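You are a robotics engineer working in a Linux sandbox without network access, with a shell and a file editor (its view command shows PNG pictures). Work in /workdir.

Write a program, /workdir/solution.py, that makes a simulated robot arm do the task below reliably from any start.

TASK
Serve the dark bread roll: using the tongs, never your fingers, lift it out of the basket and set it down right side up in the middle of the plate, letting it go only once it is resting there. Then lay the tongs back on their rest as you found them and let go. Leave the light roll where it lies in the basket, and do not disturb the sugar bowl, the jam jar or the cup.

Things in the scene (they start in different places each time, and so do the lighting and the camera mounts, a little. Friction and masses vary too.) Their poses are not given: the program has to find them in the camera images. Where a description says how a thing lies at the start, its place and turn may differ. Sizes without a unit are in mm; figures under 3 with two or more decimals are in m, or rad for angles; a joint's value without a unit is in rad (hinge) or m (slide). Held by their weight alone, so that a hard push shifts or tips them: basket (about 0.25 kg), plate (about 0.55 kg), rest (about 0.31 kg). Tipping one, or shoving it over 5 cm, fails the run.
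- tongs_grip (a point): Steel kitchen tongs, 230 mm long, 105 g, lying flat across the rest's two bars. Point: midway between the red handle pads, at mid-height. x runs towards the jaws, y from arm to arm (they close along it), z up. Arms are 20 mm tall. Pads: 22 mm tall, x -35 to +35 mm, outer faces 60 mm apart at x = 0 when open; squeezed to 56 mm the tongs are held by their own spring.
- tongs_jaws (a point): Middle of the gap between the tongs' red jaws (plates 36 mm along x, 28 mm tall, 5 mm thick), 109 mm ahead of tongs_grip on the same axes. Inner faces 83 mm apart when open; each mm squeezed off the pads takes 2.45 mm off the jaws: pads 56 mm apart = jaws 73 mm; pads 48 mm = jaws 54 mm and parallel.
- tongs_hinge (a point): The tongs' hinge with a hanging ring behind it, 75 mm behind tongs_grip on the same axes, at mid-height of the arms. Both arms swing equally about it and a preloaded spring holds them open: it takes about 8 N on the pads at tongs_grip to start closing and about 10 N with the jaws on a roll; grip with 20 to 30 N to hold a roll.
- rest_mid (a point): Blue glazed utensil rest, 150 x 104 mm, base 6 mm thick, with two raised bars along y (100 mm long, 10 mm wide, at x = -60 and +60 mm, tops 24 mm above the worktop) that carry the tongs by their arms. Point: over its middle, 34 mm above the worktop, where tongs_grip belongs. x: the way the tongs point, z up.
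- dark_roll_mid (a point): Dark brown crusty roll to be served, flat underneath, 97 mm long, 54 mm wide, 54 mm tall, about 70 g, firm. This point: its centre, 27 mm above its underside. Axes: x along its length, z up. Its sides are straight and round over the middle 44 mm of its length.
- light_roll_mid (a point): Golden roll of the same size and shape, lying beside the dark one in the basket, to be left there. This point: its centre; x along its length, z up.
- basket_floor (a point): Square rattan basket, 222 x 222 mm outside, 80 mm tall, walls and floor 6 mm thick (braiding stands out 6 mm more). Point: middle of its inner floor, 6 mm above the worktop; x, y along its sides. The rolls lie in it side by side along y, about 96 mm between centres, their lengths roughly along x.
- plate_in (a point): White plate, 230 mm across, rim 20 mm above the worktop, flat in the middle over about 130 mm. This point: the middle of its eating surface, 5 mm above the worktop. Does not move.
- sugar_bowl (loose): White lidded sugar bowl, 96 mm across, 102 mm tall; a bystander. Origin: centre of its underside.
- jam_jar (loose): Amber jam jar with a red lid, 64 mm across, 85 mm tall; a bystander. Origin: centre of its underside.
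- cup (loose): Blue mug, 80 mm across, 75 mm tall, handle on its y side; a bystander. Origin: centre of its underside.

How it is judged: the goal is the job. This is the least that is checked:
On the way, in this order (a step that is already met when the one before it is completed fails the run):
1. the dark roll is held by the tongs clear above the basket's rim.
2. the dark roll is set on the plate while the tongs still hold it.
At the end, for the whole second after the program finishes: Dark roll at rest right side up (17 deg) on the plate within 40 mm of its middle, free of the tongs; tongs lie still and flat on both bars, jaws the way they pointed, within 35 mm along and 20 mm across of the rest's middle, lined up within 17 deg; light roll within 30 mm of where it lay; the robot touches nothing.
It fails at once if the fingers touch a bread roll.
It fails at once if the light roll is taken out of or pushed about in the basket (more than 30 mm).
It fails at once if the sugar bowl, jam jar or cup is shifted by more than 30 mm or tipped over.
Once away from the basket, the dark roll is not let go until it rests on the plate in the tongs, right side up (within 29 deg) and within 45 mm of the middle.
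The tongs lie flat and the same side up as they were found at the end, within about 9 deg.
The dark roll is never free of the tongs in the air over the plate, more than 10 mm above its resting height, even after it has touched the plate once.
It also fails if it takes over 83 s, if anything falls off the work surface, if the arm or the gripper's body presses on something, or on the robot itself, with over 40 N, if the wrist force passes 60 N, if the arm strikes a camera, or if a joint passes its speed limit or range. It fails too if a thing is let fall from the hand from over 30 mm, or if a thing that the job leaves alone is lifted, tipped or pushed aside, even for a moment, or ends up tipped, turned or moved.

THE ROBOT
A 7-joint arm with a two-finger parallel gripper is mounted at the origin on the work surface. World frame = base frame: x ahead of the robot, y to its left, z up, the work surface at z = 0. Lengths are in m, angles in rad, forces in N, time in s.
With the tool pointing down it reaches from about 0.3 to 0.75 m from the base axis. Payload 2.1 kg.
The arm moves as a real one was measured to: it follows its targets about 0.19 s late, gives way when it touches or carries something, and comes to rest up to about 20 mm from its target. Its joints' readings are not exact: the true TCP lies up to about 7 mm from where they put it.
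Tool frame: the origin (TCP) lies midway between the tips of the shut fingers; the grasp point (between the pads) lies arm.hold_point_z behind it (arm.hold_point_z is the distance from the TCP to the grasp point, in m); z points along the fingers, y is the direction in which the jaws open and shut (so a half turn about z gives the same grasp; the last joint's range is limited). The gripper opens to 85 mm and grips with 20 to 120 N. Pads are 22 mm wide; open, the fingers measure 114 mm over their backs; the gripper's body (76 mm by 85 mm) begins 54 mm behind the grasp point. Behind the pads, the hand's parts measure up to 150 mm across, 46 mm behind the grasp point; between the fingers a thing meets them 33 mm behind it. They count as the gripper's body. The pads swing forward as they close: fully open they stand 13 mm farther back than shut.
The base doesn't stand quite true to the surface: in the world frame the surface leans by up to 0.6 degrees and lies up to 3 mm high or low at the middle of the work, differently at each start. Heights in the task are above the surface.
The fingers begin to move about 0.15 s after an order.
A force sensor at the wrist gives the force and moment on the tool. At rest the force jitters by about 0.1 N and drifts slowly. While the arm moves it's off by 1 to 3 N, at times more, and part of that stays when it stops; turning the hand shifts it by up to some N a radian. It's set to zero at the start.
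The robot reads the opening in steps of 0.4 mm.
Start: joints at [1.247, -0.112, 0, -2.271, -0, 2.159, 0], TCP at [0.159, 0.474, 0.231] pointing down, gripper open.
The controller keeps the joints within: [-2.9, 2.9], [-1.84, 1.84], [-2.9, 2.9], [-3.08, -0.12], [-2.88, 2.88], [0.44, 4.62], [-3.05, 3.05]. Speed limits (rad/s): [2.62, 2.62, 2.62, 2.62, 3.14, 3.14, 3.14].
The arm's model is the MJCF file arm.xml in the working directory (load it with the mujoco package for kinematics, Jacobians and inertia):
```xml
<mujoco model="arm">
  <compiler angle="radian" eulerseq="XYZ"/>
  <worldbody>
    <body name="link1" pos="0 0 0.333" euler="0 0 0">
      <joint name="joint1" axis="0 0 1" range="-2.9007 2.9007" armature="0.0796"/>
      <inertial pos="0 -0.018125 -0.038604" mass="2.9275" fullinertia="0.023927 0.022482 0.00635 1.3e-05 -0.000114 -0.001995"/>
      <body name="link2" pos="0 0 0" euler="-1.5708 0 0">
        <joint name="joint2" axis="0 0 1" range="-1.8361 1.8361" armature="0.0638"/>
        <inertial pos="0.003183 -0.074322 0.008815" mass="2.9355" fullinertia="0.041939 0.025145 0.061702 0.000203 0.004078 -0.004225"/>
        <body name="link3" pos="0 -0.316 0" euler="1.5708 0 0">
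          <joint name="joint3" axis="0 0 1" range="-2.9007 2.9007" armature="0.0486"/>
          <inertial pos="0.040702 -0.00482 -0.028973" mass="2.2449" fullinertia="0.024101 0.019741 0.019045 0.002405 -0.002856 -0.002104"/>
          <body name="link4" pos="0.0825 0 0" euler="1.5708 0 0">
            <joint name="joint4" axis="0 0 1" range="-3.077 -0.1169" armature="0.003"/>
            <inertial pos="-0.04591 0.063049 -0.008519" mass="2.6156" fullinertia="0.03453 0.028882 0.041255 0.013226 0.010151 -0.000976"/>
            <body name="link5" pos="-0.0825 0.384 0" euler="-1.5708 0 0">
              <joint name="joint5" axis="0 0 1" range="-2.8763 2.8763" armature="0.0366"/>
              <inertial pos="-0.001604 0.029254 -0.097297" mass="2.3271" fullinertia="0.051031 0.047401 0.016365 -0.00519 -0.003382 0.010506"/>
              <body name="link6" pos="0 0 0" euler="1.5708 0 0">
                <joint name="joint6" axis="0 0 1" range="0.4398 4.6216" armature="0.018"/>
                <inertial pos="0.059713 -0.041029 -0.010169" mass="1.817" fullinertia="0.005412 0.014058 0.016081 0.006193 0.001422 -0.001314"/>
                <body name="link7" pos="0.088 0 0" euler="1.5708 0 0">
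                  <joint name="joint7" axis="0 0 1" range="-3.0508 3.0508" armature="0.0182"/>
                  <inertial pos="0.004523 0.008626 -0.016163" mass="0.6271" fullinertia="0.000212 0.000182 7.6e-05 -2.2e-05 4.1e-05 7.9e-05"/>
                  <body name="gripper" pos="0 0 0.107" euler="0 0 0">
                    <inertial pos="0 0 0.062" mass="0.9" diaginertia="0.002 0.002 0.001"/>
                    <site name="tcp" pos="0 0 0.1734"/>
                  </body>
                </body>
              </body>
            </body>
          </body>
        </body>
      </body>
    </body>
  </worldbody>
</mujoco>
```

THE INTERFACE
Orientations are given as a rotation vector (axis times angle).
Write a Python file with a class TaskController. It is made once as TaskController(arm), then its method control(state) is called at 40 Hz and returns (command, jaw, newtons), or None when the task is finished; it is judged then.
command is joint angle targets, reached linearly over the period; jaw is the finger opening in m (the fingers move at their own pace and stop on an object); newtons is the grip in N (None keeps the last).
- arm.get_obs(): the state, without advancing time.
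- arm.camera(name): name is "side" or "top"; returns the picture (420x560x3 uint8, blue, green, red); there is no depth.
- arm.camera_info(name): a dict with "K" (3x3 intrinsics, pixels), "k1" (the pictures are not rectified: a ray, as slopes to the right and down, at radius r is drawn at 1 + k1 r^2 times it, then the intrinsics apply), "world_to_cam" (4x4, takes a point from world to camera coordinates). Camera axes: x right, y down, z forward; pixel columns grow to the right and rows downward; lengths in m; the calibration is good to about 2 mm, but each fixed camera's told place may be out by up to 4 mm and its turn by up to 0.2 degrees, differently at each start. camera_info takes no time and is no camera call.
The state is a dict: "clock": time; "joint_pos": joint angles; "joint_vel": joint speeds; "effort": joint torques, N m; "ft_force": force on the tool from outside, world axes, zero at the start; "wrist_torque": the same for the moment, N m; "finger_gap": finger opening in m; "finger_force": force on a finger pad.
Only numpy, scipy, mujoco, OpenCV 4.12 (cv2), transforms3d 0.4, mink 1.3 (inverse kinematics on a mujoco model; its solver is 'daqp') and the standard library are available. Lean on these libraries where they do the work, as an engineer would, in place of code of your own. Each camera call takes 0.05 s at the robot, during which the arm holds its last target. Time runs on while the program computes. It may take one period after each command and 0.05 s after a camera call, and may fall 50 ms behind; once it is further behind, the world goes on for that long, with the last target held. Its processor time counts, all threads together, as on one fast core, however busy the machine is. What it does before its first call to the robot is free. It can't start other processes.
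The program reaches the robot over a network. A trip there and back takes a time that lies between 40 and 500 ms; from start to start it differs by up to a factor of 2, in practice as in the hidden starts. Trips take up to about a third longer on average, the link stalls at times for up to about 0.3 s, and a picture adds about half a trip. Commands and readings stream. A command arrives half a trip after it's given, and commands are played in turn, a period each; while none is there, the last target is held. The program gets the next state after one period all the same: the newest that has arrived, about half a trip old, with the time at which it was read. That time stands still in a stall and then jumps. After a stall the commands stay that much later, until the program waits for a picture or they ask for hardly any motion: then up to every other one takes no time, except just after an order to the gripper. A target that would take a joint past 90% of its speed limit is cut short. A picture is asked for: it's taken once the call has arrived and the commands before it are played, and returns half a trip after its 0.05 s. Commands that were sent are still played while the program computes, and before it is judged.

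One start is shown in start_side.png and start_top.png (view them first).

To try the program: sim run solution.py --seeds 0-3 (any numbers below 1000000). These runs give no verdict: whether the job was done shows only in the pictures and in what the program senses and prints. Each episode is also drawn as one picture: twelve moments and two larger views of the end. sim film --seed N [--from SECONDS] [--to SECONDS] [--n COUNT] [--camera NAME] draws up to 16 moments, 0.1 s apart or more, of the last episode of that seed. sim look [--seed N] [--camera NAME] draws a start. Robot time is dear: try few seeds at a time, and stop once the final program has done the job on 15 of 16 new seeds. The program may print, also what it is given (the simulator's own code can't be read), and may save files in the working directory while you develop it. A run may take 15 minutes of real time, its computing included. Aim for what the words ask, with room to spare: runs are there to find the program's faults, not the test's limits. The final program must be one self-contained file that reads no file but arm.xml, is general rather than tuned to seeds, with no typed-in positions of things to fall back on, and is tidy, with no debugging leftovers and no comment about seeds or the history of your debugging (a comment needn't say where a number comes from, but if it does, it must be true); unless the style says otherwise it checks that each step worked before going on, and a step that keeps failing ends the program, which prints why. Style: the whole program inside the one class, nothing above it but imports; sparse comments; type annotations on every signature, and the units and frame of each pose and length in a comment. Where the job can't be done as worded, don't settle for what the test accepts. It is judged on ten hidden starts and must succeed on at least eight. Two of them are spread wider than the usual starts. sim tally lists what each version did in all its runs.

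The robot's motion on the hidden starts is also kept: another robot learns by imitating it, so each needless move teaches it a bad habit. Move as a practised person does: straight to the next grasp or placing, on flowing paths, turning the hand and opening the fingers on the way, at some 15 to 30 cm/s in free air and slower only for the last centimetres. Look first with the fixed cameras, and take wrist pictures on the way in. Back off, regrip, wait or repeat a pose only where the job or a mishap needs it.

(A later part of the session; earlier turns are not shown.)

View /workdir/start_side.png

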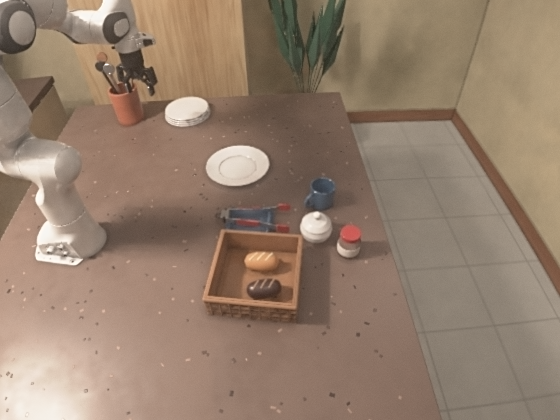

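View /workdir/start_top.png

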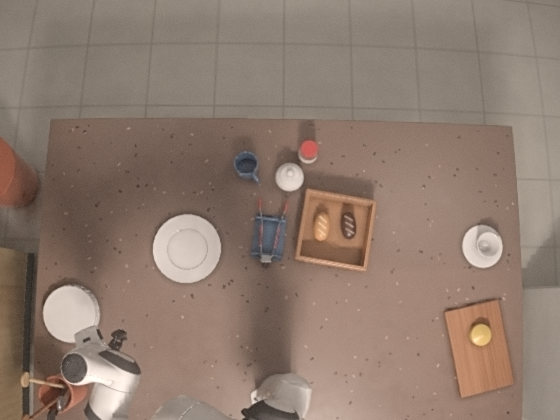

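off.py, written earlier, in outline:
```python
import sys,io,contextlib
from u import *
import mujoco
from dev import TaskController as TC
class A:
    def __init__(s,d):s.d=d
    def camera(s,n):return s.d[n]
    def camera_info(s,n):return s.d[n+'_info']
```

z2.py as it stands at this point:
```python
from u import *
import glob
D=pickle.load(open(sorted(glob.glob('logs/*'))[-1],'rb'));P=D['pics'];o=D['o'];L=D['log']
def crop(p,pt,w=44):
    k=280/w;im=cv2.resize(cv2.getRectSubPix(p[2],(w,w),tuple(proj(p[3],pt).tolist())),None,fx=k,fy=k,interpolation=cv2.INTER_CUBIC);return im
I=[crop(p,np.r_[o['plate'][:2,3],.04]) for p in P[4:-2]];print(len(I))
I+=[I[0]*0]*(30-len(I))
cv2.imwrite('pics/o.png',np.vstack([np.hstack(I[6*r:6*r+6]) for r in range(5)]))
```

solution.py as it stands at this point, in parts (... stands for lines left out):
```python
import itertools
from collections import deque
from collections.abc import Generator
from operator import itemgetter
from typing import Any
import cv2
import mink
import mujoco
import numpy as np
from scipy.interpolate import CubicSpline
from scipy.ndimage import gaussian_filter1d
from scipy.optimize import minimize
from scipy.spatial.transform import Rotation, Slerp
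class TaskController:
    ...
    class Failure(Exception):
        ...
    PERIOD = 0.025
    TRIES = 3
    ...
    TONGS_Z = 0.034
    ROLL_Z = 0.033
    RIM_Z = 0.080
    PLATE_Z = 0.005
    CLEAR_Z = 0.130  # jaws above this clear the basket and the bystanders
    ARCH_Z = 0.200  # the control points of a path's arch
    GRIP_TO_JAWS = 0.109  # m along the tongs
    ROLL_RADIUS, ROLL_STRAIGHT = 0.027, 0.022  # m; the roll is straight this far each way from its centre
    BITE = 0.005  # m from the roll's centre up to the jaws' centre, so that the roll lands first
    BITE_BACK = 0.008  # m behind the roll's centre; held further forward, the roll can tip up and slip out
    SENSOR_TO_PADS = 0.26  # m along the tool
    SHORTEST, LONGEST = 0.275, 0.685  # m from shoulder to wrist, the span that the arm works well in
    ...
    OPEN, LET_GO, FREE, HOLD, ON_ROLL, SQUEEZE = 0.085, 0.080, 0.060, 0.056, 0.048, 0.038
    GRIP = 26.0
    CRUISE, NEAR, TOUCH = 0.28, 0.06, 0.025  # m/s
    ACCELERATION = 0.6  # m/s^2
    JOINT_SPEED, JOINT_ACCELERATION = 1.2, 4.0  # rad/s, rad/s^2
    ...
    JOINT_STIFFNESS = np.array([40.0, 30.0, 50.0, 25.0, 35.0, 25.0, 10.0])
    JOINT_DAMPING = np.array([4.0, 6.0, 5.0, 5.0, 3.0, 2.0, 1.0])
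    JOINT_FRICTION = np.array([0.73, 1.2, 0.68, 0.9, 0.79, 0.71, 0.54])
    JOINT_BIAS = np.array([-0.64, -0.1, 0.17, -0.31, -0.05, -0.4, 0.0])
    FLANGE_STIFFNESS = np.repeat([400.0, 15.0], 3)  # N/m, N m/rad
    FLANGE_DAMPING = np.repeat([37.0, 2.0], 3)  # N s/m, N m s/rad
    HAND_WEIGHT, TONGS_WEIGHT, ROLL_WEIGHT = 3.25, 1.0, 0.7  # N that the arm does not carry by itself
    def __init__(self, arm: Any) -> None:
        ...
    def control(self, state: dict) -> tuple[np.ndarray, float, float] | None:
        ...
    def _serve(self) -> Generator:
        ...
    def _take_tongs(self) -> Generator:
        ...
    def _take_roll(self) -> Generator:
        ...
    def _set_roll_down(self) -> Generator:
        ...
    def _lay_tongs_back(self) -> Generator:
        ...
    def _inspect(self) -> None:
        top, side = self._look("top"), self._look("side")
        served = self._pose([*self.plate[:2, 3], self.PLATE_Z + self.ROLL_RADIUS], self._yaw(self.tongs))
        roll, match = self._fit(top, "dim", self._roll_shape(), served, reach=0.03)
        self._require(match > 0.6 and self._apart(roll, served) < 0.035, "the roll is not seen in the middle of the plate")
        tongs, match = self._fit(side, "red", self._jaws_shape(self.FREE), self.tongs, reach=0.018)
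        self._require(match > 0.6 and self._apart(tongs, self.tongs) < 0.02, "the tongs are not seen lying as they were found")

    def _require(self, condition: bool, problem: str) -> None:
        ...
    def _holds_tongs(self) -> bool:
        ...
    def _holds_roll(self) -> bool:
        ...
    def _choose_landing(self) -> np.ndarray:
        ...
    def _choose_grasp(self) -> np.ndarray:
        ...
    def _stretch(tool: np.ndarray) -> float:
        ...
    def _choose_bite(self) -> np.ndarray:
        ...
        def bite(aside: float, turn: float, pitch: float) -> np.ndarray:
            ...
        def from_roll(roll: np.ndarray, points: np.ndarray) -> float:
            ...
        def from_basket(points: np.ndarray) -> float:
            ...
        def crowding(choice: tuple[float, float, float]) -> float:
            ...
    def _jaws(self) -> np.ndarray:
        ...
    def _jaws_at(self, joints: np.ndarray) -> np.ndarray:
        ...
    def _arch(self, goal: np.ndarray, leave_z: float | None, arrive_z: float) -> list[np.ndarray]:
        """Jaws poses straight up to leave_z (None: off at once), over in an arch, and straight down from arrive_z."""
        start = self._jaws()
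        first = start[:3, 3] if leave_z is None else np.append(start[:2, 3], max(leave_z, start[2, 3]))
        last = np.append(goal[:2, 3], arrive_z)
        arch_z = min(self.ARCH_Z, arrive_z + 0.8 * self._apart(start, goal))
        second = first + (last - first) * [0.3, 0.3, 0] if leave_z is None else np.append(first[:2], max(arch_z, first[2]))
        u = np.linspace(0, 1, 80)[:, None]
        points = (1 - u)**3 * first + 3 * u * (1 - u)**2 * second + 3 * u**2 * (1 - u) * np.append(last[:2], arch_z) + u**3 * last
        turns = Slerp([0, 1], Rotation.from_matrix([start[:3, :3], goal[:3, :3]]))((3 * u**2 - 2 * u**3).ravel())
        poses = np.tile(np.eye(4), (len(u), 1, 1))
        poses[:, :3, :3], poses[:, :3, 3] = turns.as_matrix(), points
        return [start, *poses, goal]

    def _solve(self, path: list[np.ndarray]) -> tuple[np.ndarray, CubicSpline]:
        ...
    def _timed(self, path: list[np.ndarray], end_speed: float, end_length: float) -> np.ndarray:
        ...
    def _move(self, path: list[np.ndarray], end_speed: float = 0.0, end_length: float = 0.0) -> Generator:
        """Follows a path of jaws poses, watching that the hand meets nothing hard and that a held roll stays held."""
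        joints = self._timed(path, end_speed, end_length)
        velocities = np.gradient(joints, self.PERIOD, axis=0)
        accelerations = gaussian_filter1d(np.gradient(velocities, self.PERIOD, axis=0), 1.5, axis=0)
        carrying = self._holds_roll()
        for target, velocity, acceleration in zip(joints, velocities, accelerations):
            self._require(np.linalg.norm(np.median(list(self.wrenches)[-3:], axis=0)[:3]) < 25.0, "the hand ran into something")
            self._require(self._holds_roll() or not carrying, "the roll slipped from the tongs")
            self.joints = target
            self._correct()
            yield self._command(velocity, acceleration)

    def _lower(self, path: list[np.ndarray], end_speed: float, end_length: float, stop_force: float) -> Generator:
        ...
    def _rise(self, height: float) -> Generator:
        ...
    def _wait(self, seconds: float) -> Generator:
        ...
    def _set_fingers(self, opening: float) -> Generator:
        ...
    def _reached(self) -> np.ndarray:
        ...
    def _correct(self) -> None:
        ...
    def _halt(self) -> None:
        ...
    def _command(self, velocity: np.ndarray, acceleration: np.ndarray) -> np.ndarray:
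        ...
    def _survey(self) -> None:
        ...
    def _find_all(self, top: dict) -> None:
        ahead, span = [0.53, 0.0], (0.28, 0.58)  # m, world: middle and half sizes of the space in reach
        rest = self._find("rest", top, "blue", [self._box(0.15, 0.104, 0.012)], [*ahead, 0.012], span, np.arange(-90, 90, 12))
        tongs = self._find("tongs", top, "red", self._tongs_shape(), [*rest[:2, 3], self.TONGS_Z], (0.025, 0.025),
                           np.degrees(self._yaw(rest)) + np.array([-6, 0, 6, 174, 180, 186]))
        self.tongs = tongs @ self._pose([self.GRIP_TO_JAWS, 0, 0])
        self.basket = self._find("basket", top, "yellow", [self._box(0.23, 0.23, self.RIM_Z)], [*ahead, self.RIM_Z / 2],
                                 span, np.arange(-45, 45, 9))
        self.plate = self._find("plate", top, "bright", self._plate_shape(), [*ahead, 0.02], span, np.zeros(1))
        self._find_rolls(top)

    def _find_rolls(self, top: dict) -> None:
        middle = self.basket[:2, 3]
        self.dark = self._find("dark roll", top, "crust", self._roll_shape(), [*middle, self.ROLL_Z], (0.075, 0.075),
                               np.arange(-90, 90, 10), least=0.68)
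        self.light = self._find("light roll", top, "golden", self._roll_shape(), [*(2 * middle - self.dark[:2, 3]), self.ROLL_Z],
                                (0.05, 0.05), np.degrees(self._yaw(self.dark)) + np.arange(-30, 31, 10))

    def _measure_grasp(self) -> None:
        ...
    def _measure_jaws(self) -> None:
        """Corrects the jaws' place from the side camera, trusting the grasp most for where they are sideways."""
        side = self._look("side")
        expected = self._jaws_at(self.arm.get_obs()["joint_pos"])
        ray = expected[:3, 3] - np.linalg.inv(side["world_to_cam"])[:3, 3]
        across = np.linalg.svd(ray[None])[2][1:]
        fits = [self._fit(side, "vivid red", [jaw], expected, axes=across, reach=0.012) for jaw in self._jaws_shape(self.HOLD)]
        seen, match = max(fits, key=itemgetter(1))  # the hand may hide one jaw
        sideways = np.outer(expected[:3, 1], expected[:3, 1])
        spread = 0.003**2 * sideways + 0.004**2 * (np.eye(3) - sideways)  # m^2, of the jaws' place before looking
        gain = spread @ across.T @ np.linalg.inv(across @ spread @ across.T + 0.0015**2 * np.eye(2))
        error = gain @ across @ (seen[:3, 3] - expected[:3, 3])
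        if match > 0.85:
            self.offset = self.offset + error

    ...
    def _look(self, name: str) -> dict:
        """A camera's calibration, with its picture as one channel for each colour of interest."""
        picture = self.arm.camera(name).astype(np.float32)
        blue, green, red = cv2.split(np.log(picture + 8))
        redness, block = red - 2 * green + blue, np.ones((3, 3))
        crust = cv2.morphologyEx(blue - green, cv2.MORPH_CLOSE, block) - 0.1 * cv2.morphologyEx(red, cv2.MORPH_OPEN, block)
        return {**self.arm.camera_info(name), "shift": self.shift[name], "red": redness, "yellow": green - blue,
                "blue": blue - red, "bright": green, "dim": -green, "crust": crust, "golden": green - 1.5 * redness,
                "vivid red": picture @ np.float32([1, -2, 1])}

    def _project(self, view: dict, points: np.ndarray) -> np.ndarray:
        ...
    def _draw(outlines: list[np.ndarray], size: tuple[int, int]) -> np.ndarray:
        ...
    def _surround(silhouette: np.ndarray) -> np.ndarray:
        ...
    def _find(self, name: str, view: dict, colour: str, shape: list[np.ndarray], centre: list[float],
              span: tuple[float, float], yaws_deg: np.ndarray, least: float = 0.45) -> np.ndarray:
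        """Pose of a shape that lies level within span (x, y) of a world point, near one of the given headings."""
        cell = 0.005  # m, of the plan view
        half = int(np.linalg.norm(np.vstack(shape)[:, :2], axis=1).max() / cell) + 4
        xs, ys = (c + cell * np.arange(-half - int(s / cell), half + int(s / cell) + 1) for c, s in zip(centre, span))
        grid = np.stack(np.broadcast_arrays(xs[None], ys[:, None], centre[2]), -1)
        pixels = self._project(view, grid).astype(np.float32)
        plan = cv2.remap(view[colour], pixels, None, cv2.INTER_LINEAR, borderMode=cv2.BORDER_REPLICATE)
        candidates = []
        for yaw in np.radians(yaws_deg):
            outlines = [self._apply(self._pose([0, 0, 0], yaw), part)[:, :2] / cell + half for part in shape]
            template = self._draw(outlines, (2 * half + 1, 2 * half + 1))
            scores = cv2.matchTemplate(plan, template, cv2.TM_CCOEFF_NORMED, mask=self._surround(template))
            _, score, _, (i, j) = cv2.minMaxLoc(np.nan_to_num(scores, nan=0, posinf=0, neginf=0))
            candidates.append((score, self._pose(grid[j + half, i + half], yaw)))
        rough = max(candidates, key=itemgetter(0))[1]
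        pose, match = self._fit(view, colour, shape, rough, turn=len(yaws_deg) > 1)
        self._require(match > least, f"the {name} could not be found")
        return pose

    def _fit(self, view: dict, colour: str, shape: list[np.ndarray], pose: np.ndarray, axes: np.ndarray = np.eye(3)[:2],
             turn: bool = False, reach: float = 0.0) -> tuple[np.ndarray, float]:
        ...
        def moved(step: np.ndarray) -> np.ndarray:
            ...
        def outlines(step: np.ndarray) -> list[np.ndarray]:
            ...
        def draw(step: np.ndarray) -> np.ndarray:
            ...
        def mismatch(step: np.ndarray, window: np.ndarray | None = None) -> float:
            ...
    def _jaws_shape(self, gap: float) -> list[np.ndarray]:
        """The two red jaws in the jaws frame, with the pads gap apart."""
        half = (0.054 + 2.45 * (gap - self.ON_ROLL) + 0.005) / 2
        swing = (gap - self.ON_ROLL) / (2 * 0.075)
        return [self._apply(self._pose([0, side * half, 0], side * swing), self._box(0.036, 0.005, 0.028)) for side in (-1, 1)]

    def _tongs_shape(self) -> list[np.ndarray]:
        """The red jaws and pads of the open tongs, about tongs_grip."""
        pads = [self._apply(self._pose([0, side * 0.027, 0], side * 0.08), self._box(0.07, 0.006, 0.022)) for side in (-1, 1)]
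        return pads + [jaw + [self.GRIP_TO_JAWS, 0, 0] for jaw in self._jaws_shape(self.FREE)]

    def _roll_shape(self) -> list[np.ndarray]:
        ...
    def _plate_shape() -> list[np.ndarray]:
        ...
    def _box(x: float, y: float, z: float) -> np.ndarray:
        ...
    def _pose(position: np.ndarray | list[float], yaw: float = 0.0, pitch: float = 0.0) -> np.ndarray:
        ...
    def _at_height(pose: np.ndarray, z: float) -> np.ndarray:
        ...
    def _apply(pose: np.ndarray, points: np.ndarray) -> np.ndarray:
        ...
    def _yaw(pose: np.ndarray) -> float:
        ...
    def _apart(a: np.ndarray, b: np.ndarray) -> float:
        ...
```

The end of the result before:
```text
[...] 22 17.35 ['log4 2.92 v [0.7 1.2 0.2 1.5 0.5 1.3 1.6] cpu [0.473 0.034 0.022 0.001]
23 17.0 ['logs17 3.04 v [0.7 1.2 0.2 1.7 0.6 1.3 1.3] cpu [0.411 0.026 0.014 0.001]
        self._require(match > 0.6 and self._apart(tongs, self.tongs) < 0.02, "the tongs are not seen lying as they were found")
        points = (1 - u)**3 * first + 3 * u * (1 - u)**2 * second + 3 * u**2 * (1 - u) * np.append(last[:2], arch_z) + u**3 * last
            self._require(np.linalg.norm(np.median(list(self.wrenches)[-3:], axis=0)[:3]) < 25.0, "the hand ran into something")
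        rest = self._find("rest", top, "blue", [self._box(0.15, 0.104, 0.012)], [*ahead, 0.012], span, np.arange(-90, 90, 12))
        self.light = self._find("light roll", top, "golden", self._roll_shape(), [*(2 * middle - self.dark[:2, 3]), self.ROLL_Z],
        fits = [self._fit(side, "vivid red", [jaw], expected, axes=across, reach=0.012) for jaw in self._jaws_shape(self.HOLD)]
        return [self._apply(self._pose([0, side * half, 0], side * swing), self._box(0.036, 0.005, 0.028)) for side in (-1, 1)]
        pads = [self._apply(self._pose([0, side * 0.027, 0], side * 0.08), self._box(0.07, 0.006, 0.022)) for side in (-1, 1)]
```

```bash
cd /workdir; python - <<'E'
s=open('solution.py').read()
def rep(a,b):
    global s
    assert a in s,a
    s=s.replace(a,b)
rep('"the tongs are not seen lying as they were found"','"the tongs are not seen where they lay"')
rep('''        points = (1 - u)**3 * first + 3 * u * (1 - u)**2 * second + 3 * u**2 * (1 - u) * np.append(last[:2], arch_z) + u**3 * last
''','''        third = np.append(last[:2], arch_z)
        points = (1 - u)**3 * first + 3 * u * (1 - u)**2 * second + 3 * u**2 * (1 - u) * third + u**3 * last
''')
rep('''            self._require(np.linalg.norm(np.median(list(self.wrenches)[-3:], axis=0)[:3]) < 25.0, "the hand ran into something")
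''','''            force = np.median(list(self.wrenches)[-3:], axis=0)[:3]
            self._require(np.linalg.norm(force) < 25.0, "the hand ran into something")
''')
rep('''[*ahead, 0.012], span, np.arange(-90, 90, 12))''','''[*ahead, 0.012], span,
                          np.arange(-90, 90, 12))''')
rep('''        self.light = self._find("light roll", top, "golden", self._roll_shape(), [*(2 * middle - self.dark[:2, 3]), self.ROLL_Z],
                                (0.05, 0.05), np''','''        opposite = 2 * middle - self.dark[:2, 3]
        self.light = self._find("light roll", top, "golden", self._roll_shape(), [*opposite, self.ROLL_Z], (0.05, 0.05),
                                np''')
rep('''axes=across, reach=0.012) for jaw in''','''axes=across, reach=0.012)
                for jaw in''')
rep('''self._box(0.036, 0.005, 0.028)) for side''','''self._box(0.036, 0.005, 0.028))
                for side''')
rep('''self._box(0.07, 0.006, 0.022)) for side''','''self._box(0.07, 0.006, 0.022))
                for side''')
open('solution.py','w').write(s)
t=s.replace("            candidates.append((score,","            self.S=np.nan_to_num(scores,nan=0,posinf=0,neginf=0) if not candidates else np.maximum(self.S,np.nan_to_num(scores,nan=0,posinf=0,neginf=0))\n            candidates.append((score,").replace("        self._require(match > least","        _,b,_,p=cv2.minMaxLoc(self.S);cv2.circle(self.S,p,12,0,-1);self.M.setdefault(name,[]).append((b,self.S.max(),match))\n        self._require(match > least")
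ns={};exec(t,ns);from off import A,load
import numpy as np
M={}
for i in range(24):
    c=ns['TaskController'](A(load(i)));c.M=M;c._survey()
for k,v in M.items():v=np.array(v);print(k,'min best %.2f max rival %.2f min margin %.2f min fine %.2f'%(v[:,0].min(),v[:,1].max(),(v[:,0]-v[:,1]).min(),v[:,2].min()))
E
sim run solution.py --seeds 100-103
```

```text
rest min best 0.86 max rival 0.68 min margin 0.21 min fine 0.83
tongs min best 0.69 max rival 0.00 min margin 0.69 min fine 0.71
basket min best 0.62 max rival 0.50 min margin 0.14 min fine 0.54
plate min best 0.85 max rival 0.57 min margin 0.35 min fine 0.87
dark roll min best 0.87 max rival 0.53 min margin 0.40 min fine 0.81
light roll min best 0.71 max rival 0.52 min margin 0.27 min fine 0.69
seed 100: ran (22.96 s, 0.28 s of it while the program computed)
  peaks (forces smoothed over 0.04 s; joint_speed as a share of its limit): {'wrist_N': 5.6, 'joint_speed': 0.45}
  printed:
    The roll is served and the tongs are back on their rest.
seed 101: ran (22.36 s, 0.27 s of it while the program computed)
  peaks (forces smoothed over 0.04 s; joint_speed as a share of its limit): {'wrist_N': 5.51, 'joint_speed': 0.33}
  printed:
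    The roll is served and the tongs are back on their rest.
seed 102: ran (21.57 s, 0.29 s of it while the program computed)
  peaks (forces smoothed over 0.04 s; joint_speed as a share of its limit): {'wrist_N': 5.3, 'joint_speed': 0.34}
  printed:
    The roll is served and the tongs are back on their rest.
seed 103: ran (23.28 s, 0.33 s of it while the program computed)
  peaks (forces smoothed over 0.04 s; joint_speed as a share of its limit): {'wrist_N': 5.69, 'joint_speed': 0.36}
  printed:
    The roll is served and the tongs are back on their rest.
seed 100 drawn, picture: /workdir/pics/film_46_100.png
seed 101 drawn, picture: /workdir/pics/film_46_101.png
seed 102 drawn, picture: /workdir/pics/film_46_102.png
seed 103 drawn, picture: /workdir/pics/film_46_103.png
4 run
```

```bash
cd /workdir; cat > v5.py <<'E'
from off import A,load
import numpy as np
s0=open('solution.py').read();ref=None
for f in ("green - blue","np.clip(green - blue - np.median(green - blue), 0.0, 0.2)","np.clip(green - blue - np.median(green - blue), 0.0, 0.15)","np.clip(green - blue - np.median(green - blue), 0.04, 0.16)","np.minimum(green - blue, np.median(green - blue) + 0.15)"):
  s=s0.replace('"yellow": green - blue','"yellow": '+f)
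  t=s.replace("            candidates.append((score,","            self.S=np.nan_to_num(scores,nan=0,posinf=0,neginf=0) if not candidates else np.maximum(self.S,np.nan_to_num(scores,nan=0,posinf=0,neginf=0))\n            candidates.append((score,").replace("        self._require(match > least","        _,b,_,p=cv2.minMaxLoc(self.S);cv2.circle(self.S,p,12,0,-1);self.M.setdefault(name,[]).append((b,self.S.max(),match))\n        self._require(match > least")
  ns={};exec(t,ns);M={};B=[]
  try:
   for i in range(24):
    c=ns['TaskController'](A(load(i)));c.M=M;c._survey();B.append([*c.basket[:2,3]*1e3,np.degrees(c._yaw(c.basket))])
  except Exception as e: print(f,e);continue
  B=np.array(B);ref=B if ref is None else ref
  v=np.array(M['basket']);print(f,'min best %.2f max rival %.2f min margin %.2f min fine %.2f'%(v[:,0].min(),v[:,1].max(),(v[:,0]-v[:,1]).min(),v[:,2].min()),abs(B-ref).max(0).round(1),(B-ref).std(0).round(1))
E
OMP_NUM_THREADS=1 python v5.py
```

```text
green - blue min best 0.62 max rival 0.50 min margin 0.14 min fine 0.54 [0. 0. 0.] [0. 0. 0.]
np.clip(green - blue - np.median(green - blue), 0.0, 0.2) min best 0.66 max rival 0.50 min margin 0.19 min fine 0.60 [0.5 0.4 0.2] [0.1 0.1 0.1]
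np.clip(green - blue - np.median(green - blue), 0.0, 0.15) min best 0.69 max rival 0.50 min margin 0.22 min fine 0.65 [1.3 0.8 0.2] [0.3 0.3 0.1]
np.clip(green - blue - np.median(green - blue), 0.04, 0.16) min best 0.68 max rival 0.52 min margin 0.21 min fine 0.64 [1.  0.6 0.3] [0.3 0.2 0.1]
np.minimum(green - blue, np.median(green - blue) + 0.15) min best 0.67 max rival 0.50 min margin 0.20 min fine 0.63 [1.5 1.  0.5] [0.4 0.3 0.1]
```

```bash
cd /workdir; python - <<'E'
s=open('solution.py').read()
s=s.replace('"yellow": green - blue','"yellow": yellow').replace('''        return {**self.arm.camera_info''','''        yellow = np.clip(green - blue - np.median(green - blue), 0.0, 0.15)
        return {**self.arm.camera_info''')
open('solution.py','w').write(s)
E
for r in 200-203 204-207; do sim run solution.py --seeds $r | grep -v -e drawn -e printed; done; cat > e.py <<'E'
import cv2,glob,sys,numpy as np
T=[]
for s in range(int(sys.argv[1]),int(sys.argv[2])+1):
    im=cv2.imread(sorted(glob.glob(f'pics/film_*_{s}.png'))[-1]);a=im[675+130:675+330,130:450];b=im[675+120:675+440,600+190:600+420]
    t=np.hstack([cv2.resize(a,(576,360),interpolation=cv2.INTER_CUBIC),cv2.resize(b,(259,360),interpolation=cv2.INTER_CUBIC)]);cv2.putText(t,str(s),(5,22),0,.8,(0,255,255),2);T.append(t)
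cv2.imwrite('pics/o.png',np.vstack([np.hstack(T[i:i+2]) for i in range(0,len(T),2)]))
E
python e.py 200 207; sim tally | tail -3
```

View /workdir/pics/o.png

```text
seed 200: ran (20.87 s, 0.34 s of it while the program computed)
  peaks (forces smoothed over 0.04 s; joint_speed as a share of its limit): {'wrist_N': 8.03, 'joint_speed': 0.38}
    The roll is served and the tongs are back on their rest.
seed 201: ran (22.67 s, 0.57 s of it while the program computed)
  peaks (forces smoothed over 0.04 s; joint_speed as a share of its limit): {'wrist_N': 6.7, 'joint_speed': 0.47}
    The roll is served and the tongs are back on their rest.
seed 202: ran (22.05 s, 0.32 s of it while the program computed)
  peaks (forces smoothed over 0.04 s; joint_speed as a share of its limit): {'wrist_N': 5.76, 'joint_speed': 0.38}
    The roll is served and the tongs are back on their rest.
seed 203: ran (21.03 s, 0.28 s of it while the program computed)
  peaks (forces smoothed over 0.04 s; joint_speed as a share of its limit): {'wrist_N': 5.97, 'joint_speed': 0.45}
    The roll is served and the tongs are back on their rest.
4 run
seed 204: ran (22.86 s, 0.33 s of it while the program computed)
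  peaks (forces smoothed over 0.04 s; joint_speed as a share of its limit): {'wrist_N': 6.22, 'joint_speed': 0.41}
    The roll is served and the tongs are back on their rest.
seed 205: ran (21.89 s, 0.34 s of it while the program computed)
  peaks (forces smoothed over 0.04 s; joint_speed as a share of its limit): {'wrist_N': 6.25, 'joint_speed': 0.47}
    The roll is served and the tongs are back on their rest.
seed 206: ran (21.2 s, 0.26 s of it while the program computed)
  peaks (forces smoothed over 0.04 s; joint_speed as a share of its limit): {'wrist_N': 6.46, 'joint_speed': 0.45}
    The roll is served and the tongs are back on their rest.
seed 207: ran (20.38 s, 0.28 s of it while the program computed)
  peaks (forces smoothed over 0.04 s; joint_speed as a share of its limit): {'wrist_N': 5.49, 'joint_speed': 0.35}
    The roll is served and the tongs are back on their rest.
4 run
version 11, dev2.py: 1 runs, on seeds 12; peak wrist force 11 N, highest fall 2 mm, largest shift of a thing to be left alone 0 mm
version 12, solution.py: 4 runs, on seeds 100-103; peak wrist force 6 N, highest fall 2 mm, largest shift of a thing to be left alone 0 mm
version 13, solution.py as it stands: 8 runs, on seeds 200-207; peak wrist force 8 N, highest fall 2 mm, largest shift of a thing to be left alone 0 mm
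```

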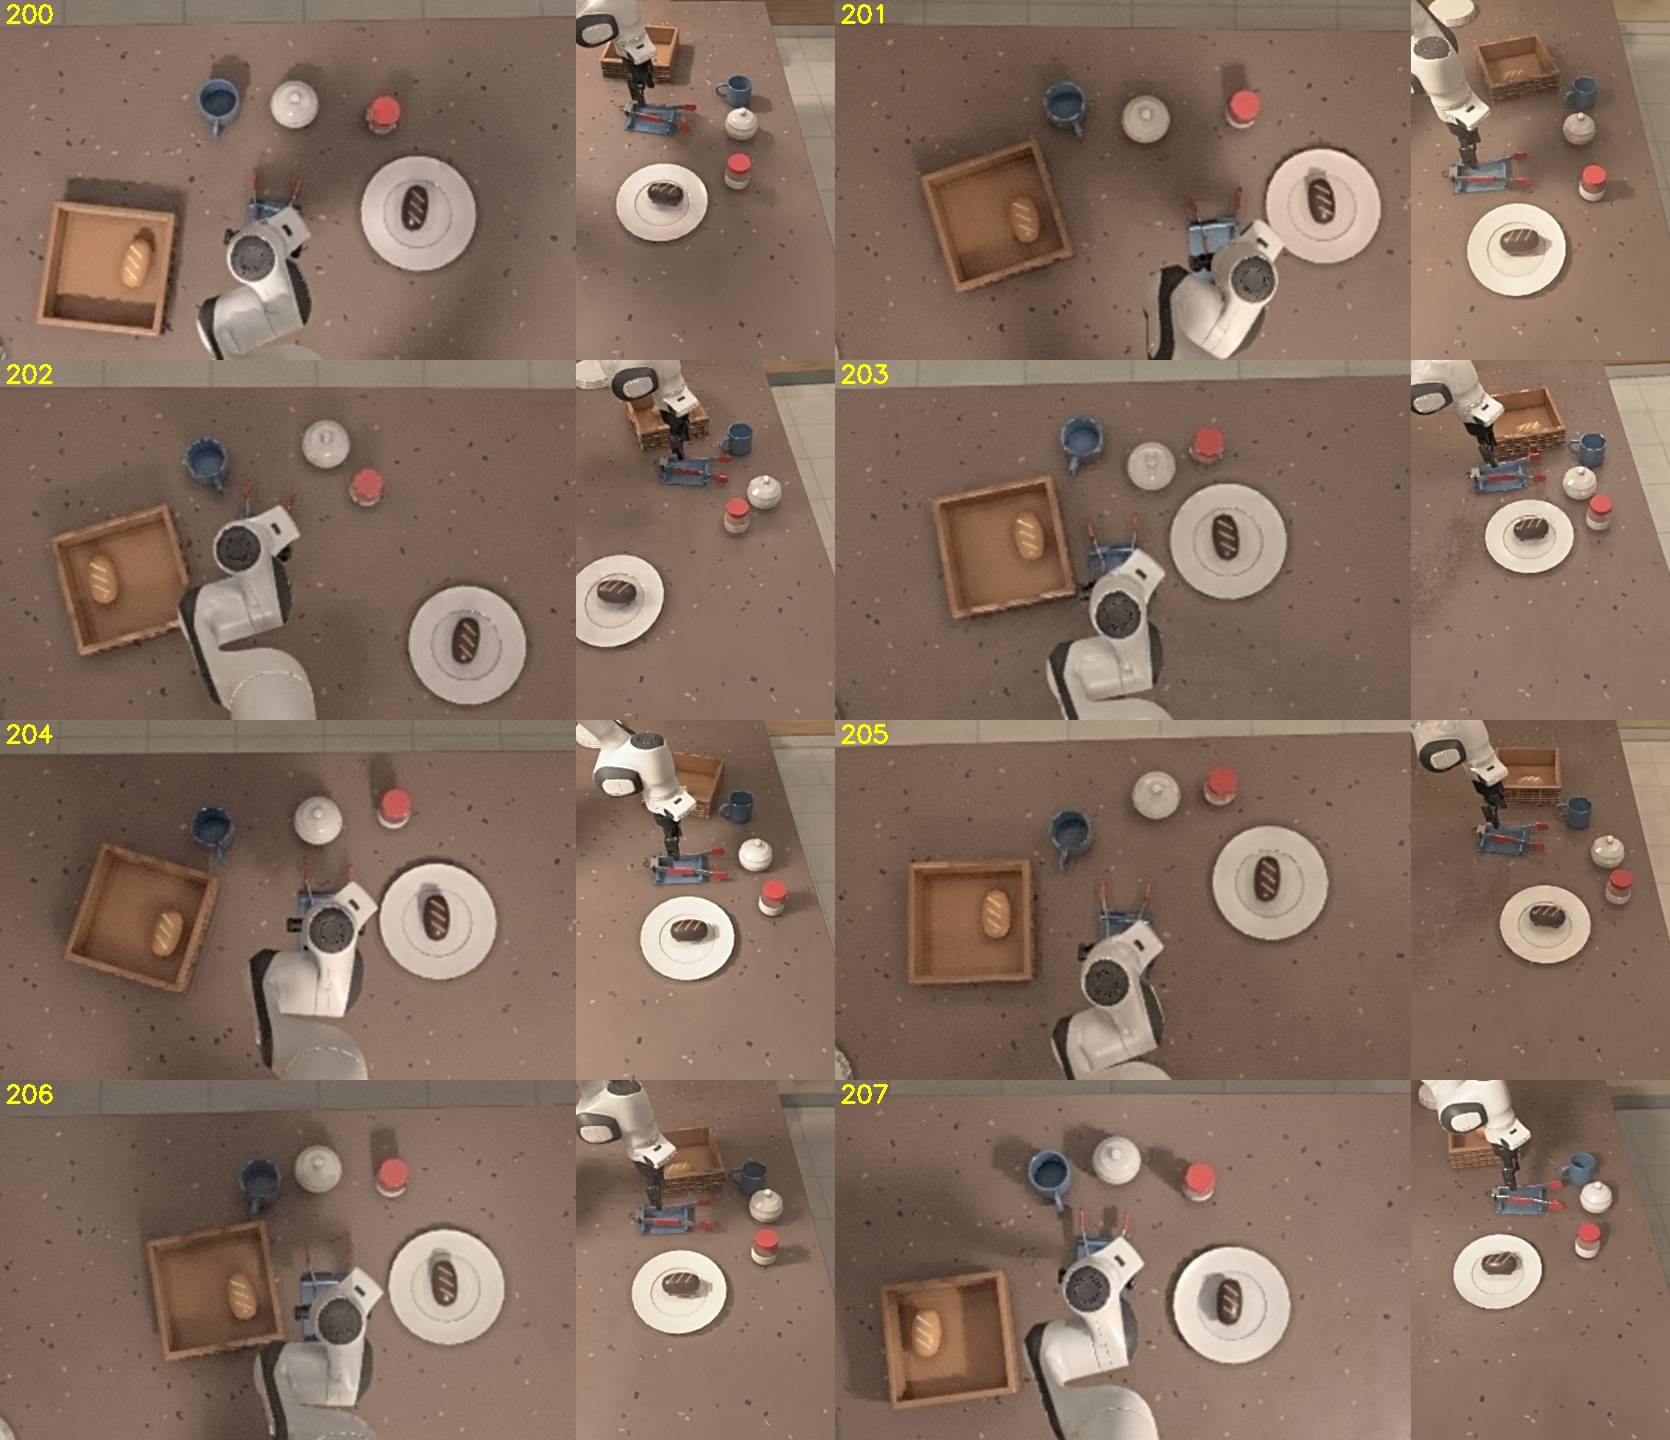

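```bash
cd /workdir; for r in 208-211 212-215; do sim run solution.py --seeds $r | grep -v -e drawn -e printed; done; python e.py 208 215; sim tally | tail -2
```

View /workdir/pics/o.png

```text
seed 208: ran (21.72 s, 0.42 s of it while the program computed)
  peaks (forces smoothed over 0.04 s; joint_speed as a share of its limit): {'wrist_N': 5.41, 'joint_speed': 0.39}
    The roll is served and the tongs are back on their rest.
seed 209: ran (23.97 s, 0.45 s of it while the program computed)
  peaks (forces smoothed over 0.04 s; joint_speed as a share of its limit): {'wrist_N': 6.0, 'joint_speed': 0.37}
    The roll is served and the tongs are back on their rest.
seed 210: ran (20.52 s, 0.33 s of it while the program computed)
  peaks (forces smoothed over 0.04 s; joint_speed as a share of its limit): {'wrist_N': 5.3, 'joint_speed': 0.38}
    The roll is served and the tongs are back on their rest.
seed 211: ran (21.61 s, 0.26 s of it while the program computed)
  peaks (forces smoothed over 0.04 s; joint_speed as a share of its limit): {'wrist_N': 6.5, 'joint_speed': 0.45}
    The roll is served and the tongs are back on their rest.
4 run
seed 212: ran (21.03 s, 0.32 s of it while the program computed)
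  peaks (forces smoothed over 0.04 s; joint_speed as a share of its limit): {'wrist_N': 5.95, 'joint_speed': 0.38}
    The roll is served and the tongs are back on their rest.
seed 213: ran (20.72 s, 0.42 s of it while the program computed)
  peaks (forces smoothed over 0.04 s; joint_speed as a share of its limit): {'wrist_N': 5.59, 'joint_speed': 0.47}
    The roll is served and the tongs are back on their rest.
seed 214: ran (21.8 s, 0.33 s of it while the program computed)
  peaks (forces smoothed over 0.04 s; joint_speed as a share of its limit): {'wrist_N': 6.2, 'joint_speed': 0.47}
    The roll is served and the tongs are back on their rest.
seed 215: ran (22.44 s, 0.3 s of it while the program computed)
  peaks (forces smoothed over 0.04 s; joint_speed as a share of its limit): {'wrist_N': 6.06, 'joint_speed': 0.47}
    The roll is served and the tongs are back on their rest.
4 run
version 12, solution.py: 4 runs, on seeds 100-103; peak wrist force 6 N, highest fall 2 mm, largest shift of a thing to be left alone 0 mm
version 13, solution.py as it stands: 16 runs, on seeds 200-215; peak wrist force 8 N, highest fall 3 mm, largest shift of a thing to be left alone 0 mm
```

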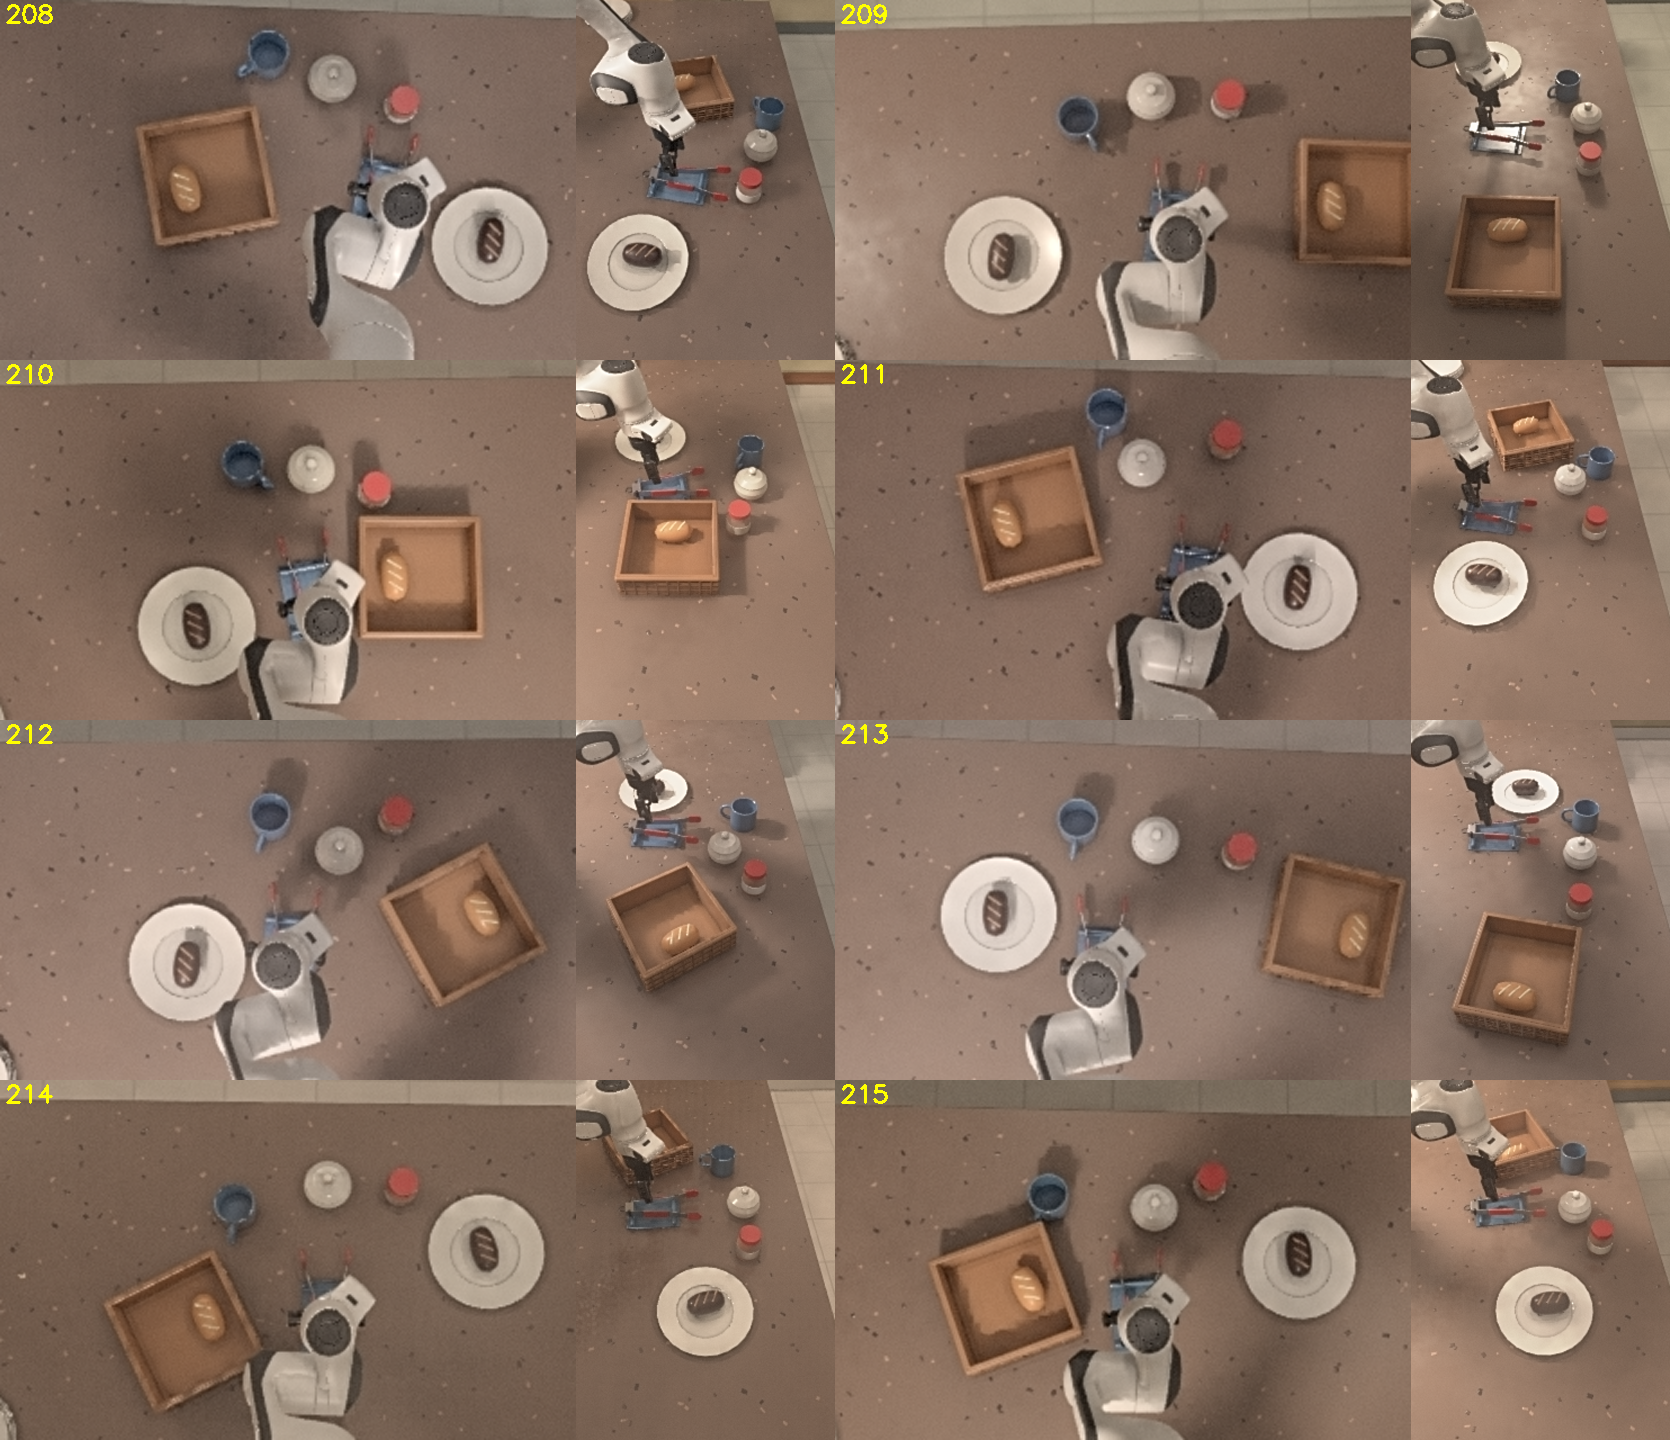

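```bash
cd /workdir; grep -n -i -e dbg -e seed -e lambda -e 'open(' solution.py; python - <<'E'
import ast
t=ast.parse(open('solution.py').read());print([type(n).__name__ for n in t.body if not isinstance(n,(ast.Import,ast.ImportFrom))])
print([f.name for f in ast.walk(t) if isinstance(f,ast.FunctionDef) and (f.returns is None or any(a.annotation is None and a.arg!='self' for a in f.args.args))])
E
mkdir scratch; mv data logs0 logs1 *.pkl $(ls *.py | grep -v '^solution.py$') scratch/; rm -rf __pycache__; ls; sim tally | tail -11
```

```text
['ClassDef']
[]
arm.xml
pics
scratch
solution.py
start_side.png
start_top.png
version 3, idn.py: 2 runs, on seeds 0-1; peak wrist force 1 N, highest fall 0 mm, largest shift of a thing to be left alone 0 mm
version 4, dev.py: 3 runs, on seeds 0,6-7; peak wrist force 8 N, highest fall 3 mm, largest shift of a thing to be left alone 0 mm
version 5, dev.py: 4 runs, on seeds 14-15,17,23; peak wrist force 7 N, highest fall 3 mm, largest shift of a thing to be left alone 0 mm
version 6, dev2.py: 1 runs, on seeds 5; peak wrist force 5 N, highest fall 2 mm, largest shift of a thing to be left alone 0 mm
version 7, dev2.py: 4 runs, on seeds 1,9,20,22; peak wrist force 6 N, highest fall 7 mm, largest shift of a thing to be left alone 0 mm
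version 8, dev2.py: 1 runs, on seeds 9; peak wrist force 5 N, highest fall 7 mm, largest shift of a thing to be left alone 0 mm
version 9, dev2.py: 1 runs, on seeds 9; peak wrist force 5 N, highest fall 2 mm, largest shift of a thing to be left alone 0 mm
version 10, dev2.py: 1 runs, on seeds 3; peak wrist force 10 N, highest fall 2 mm, largest shift of a thing to be left alone 0 mm
version 11, dev2.py: 1 runs, on seeds 12; peak wrist force 11 N, highest fall 2 mm, largest shift of a thing to be left alone 0 mm
version 12, solution.py: 4 runs, on seeds 100-103; peak wrist force 6 N, highest fall 2 mm, largest shift of a thing to be left alone 0 mm
version 13, solution.py as it stands: 16 runs, on seeds 200-215; peak wrist force 8 N, highest fall 3 mm, largest shift of a thing to be left alone 0 mm
```

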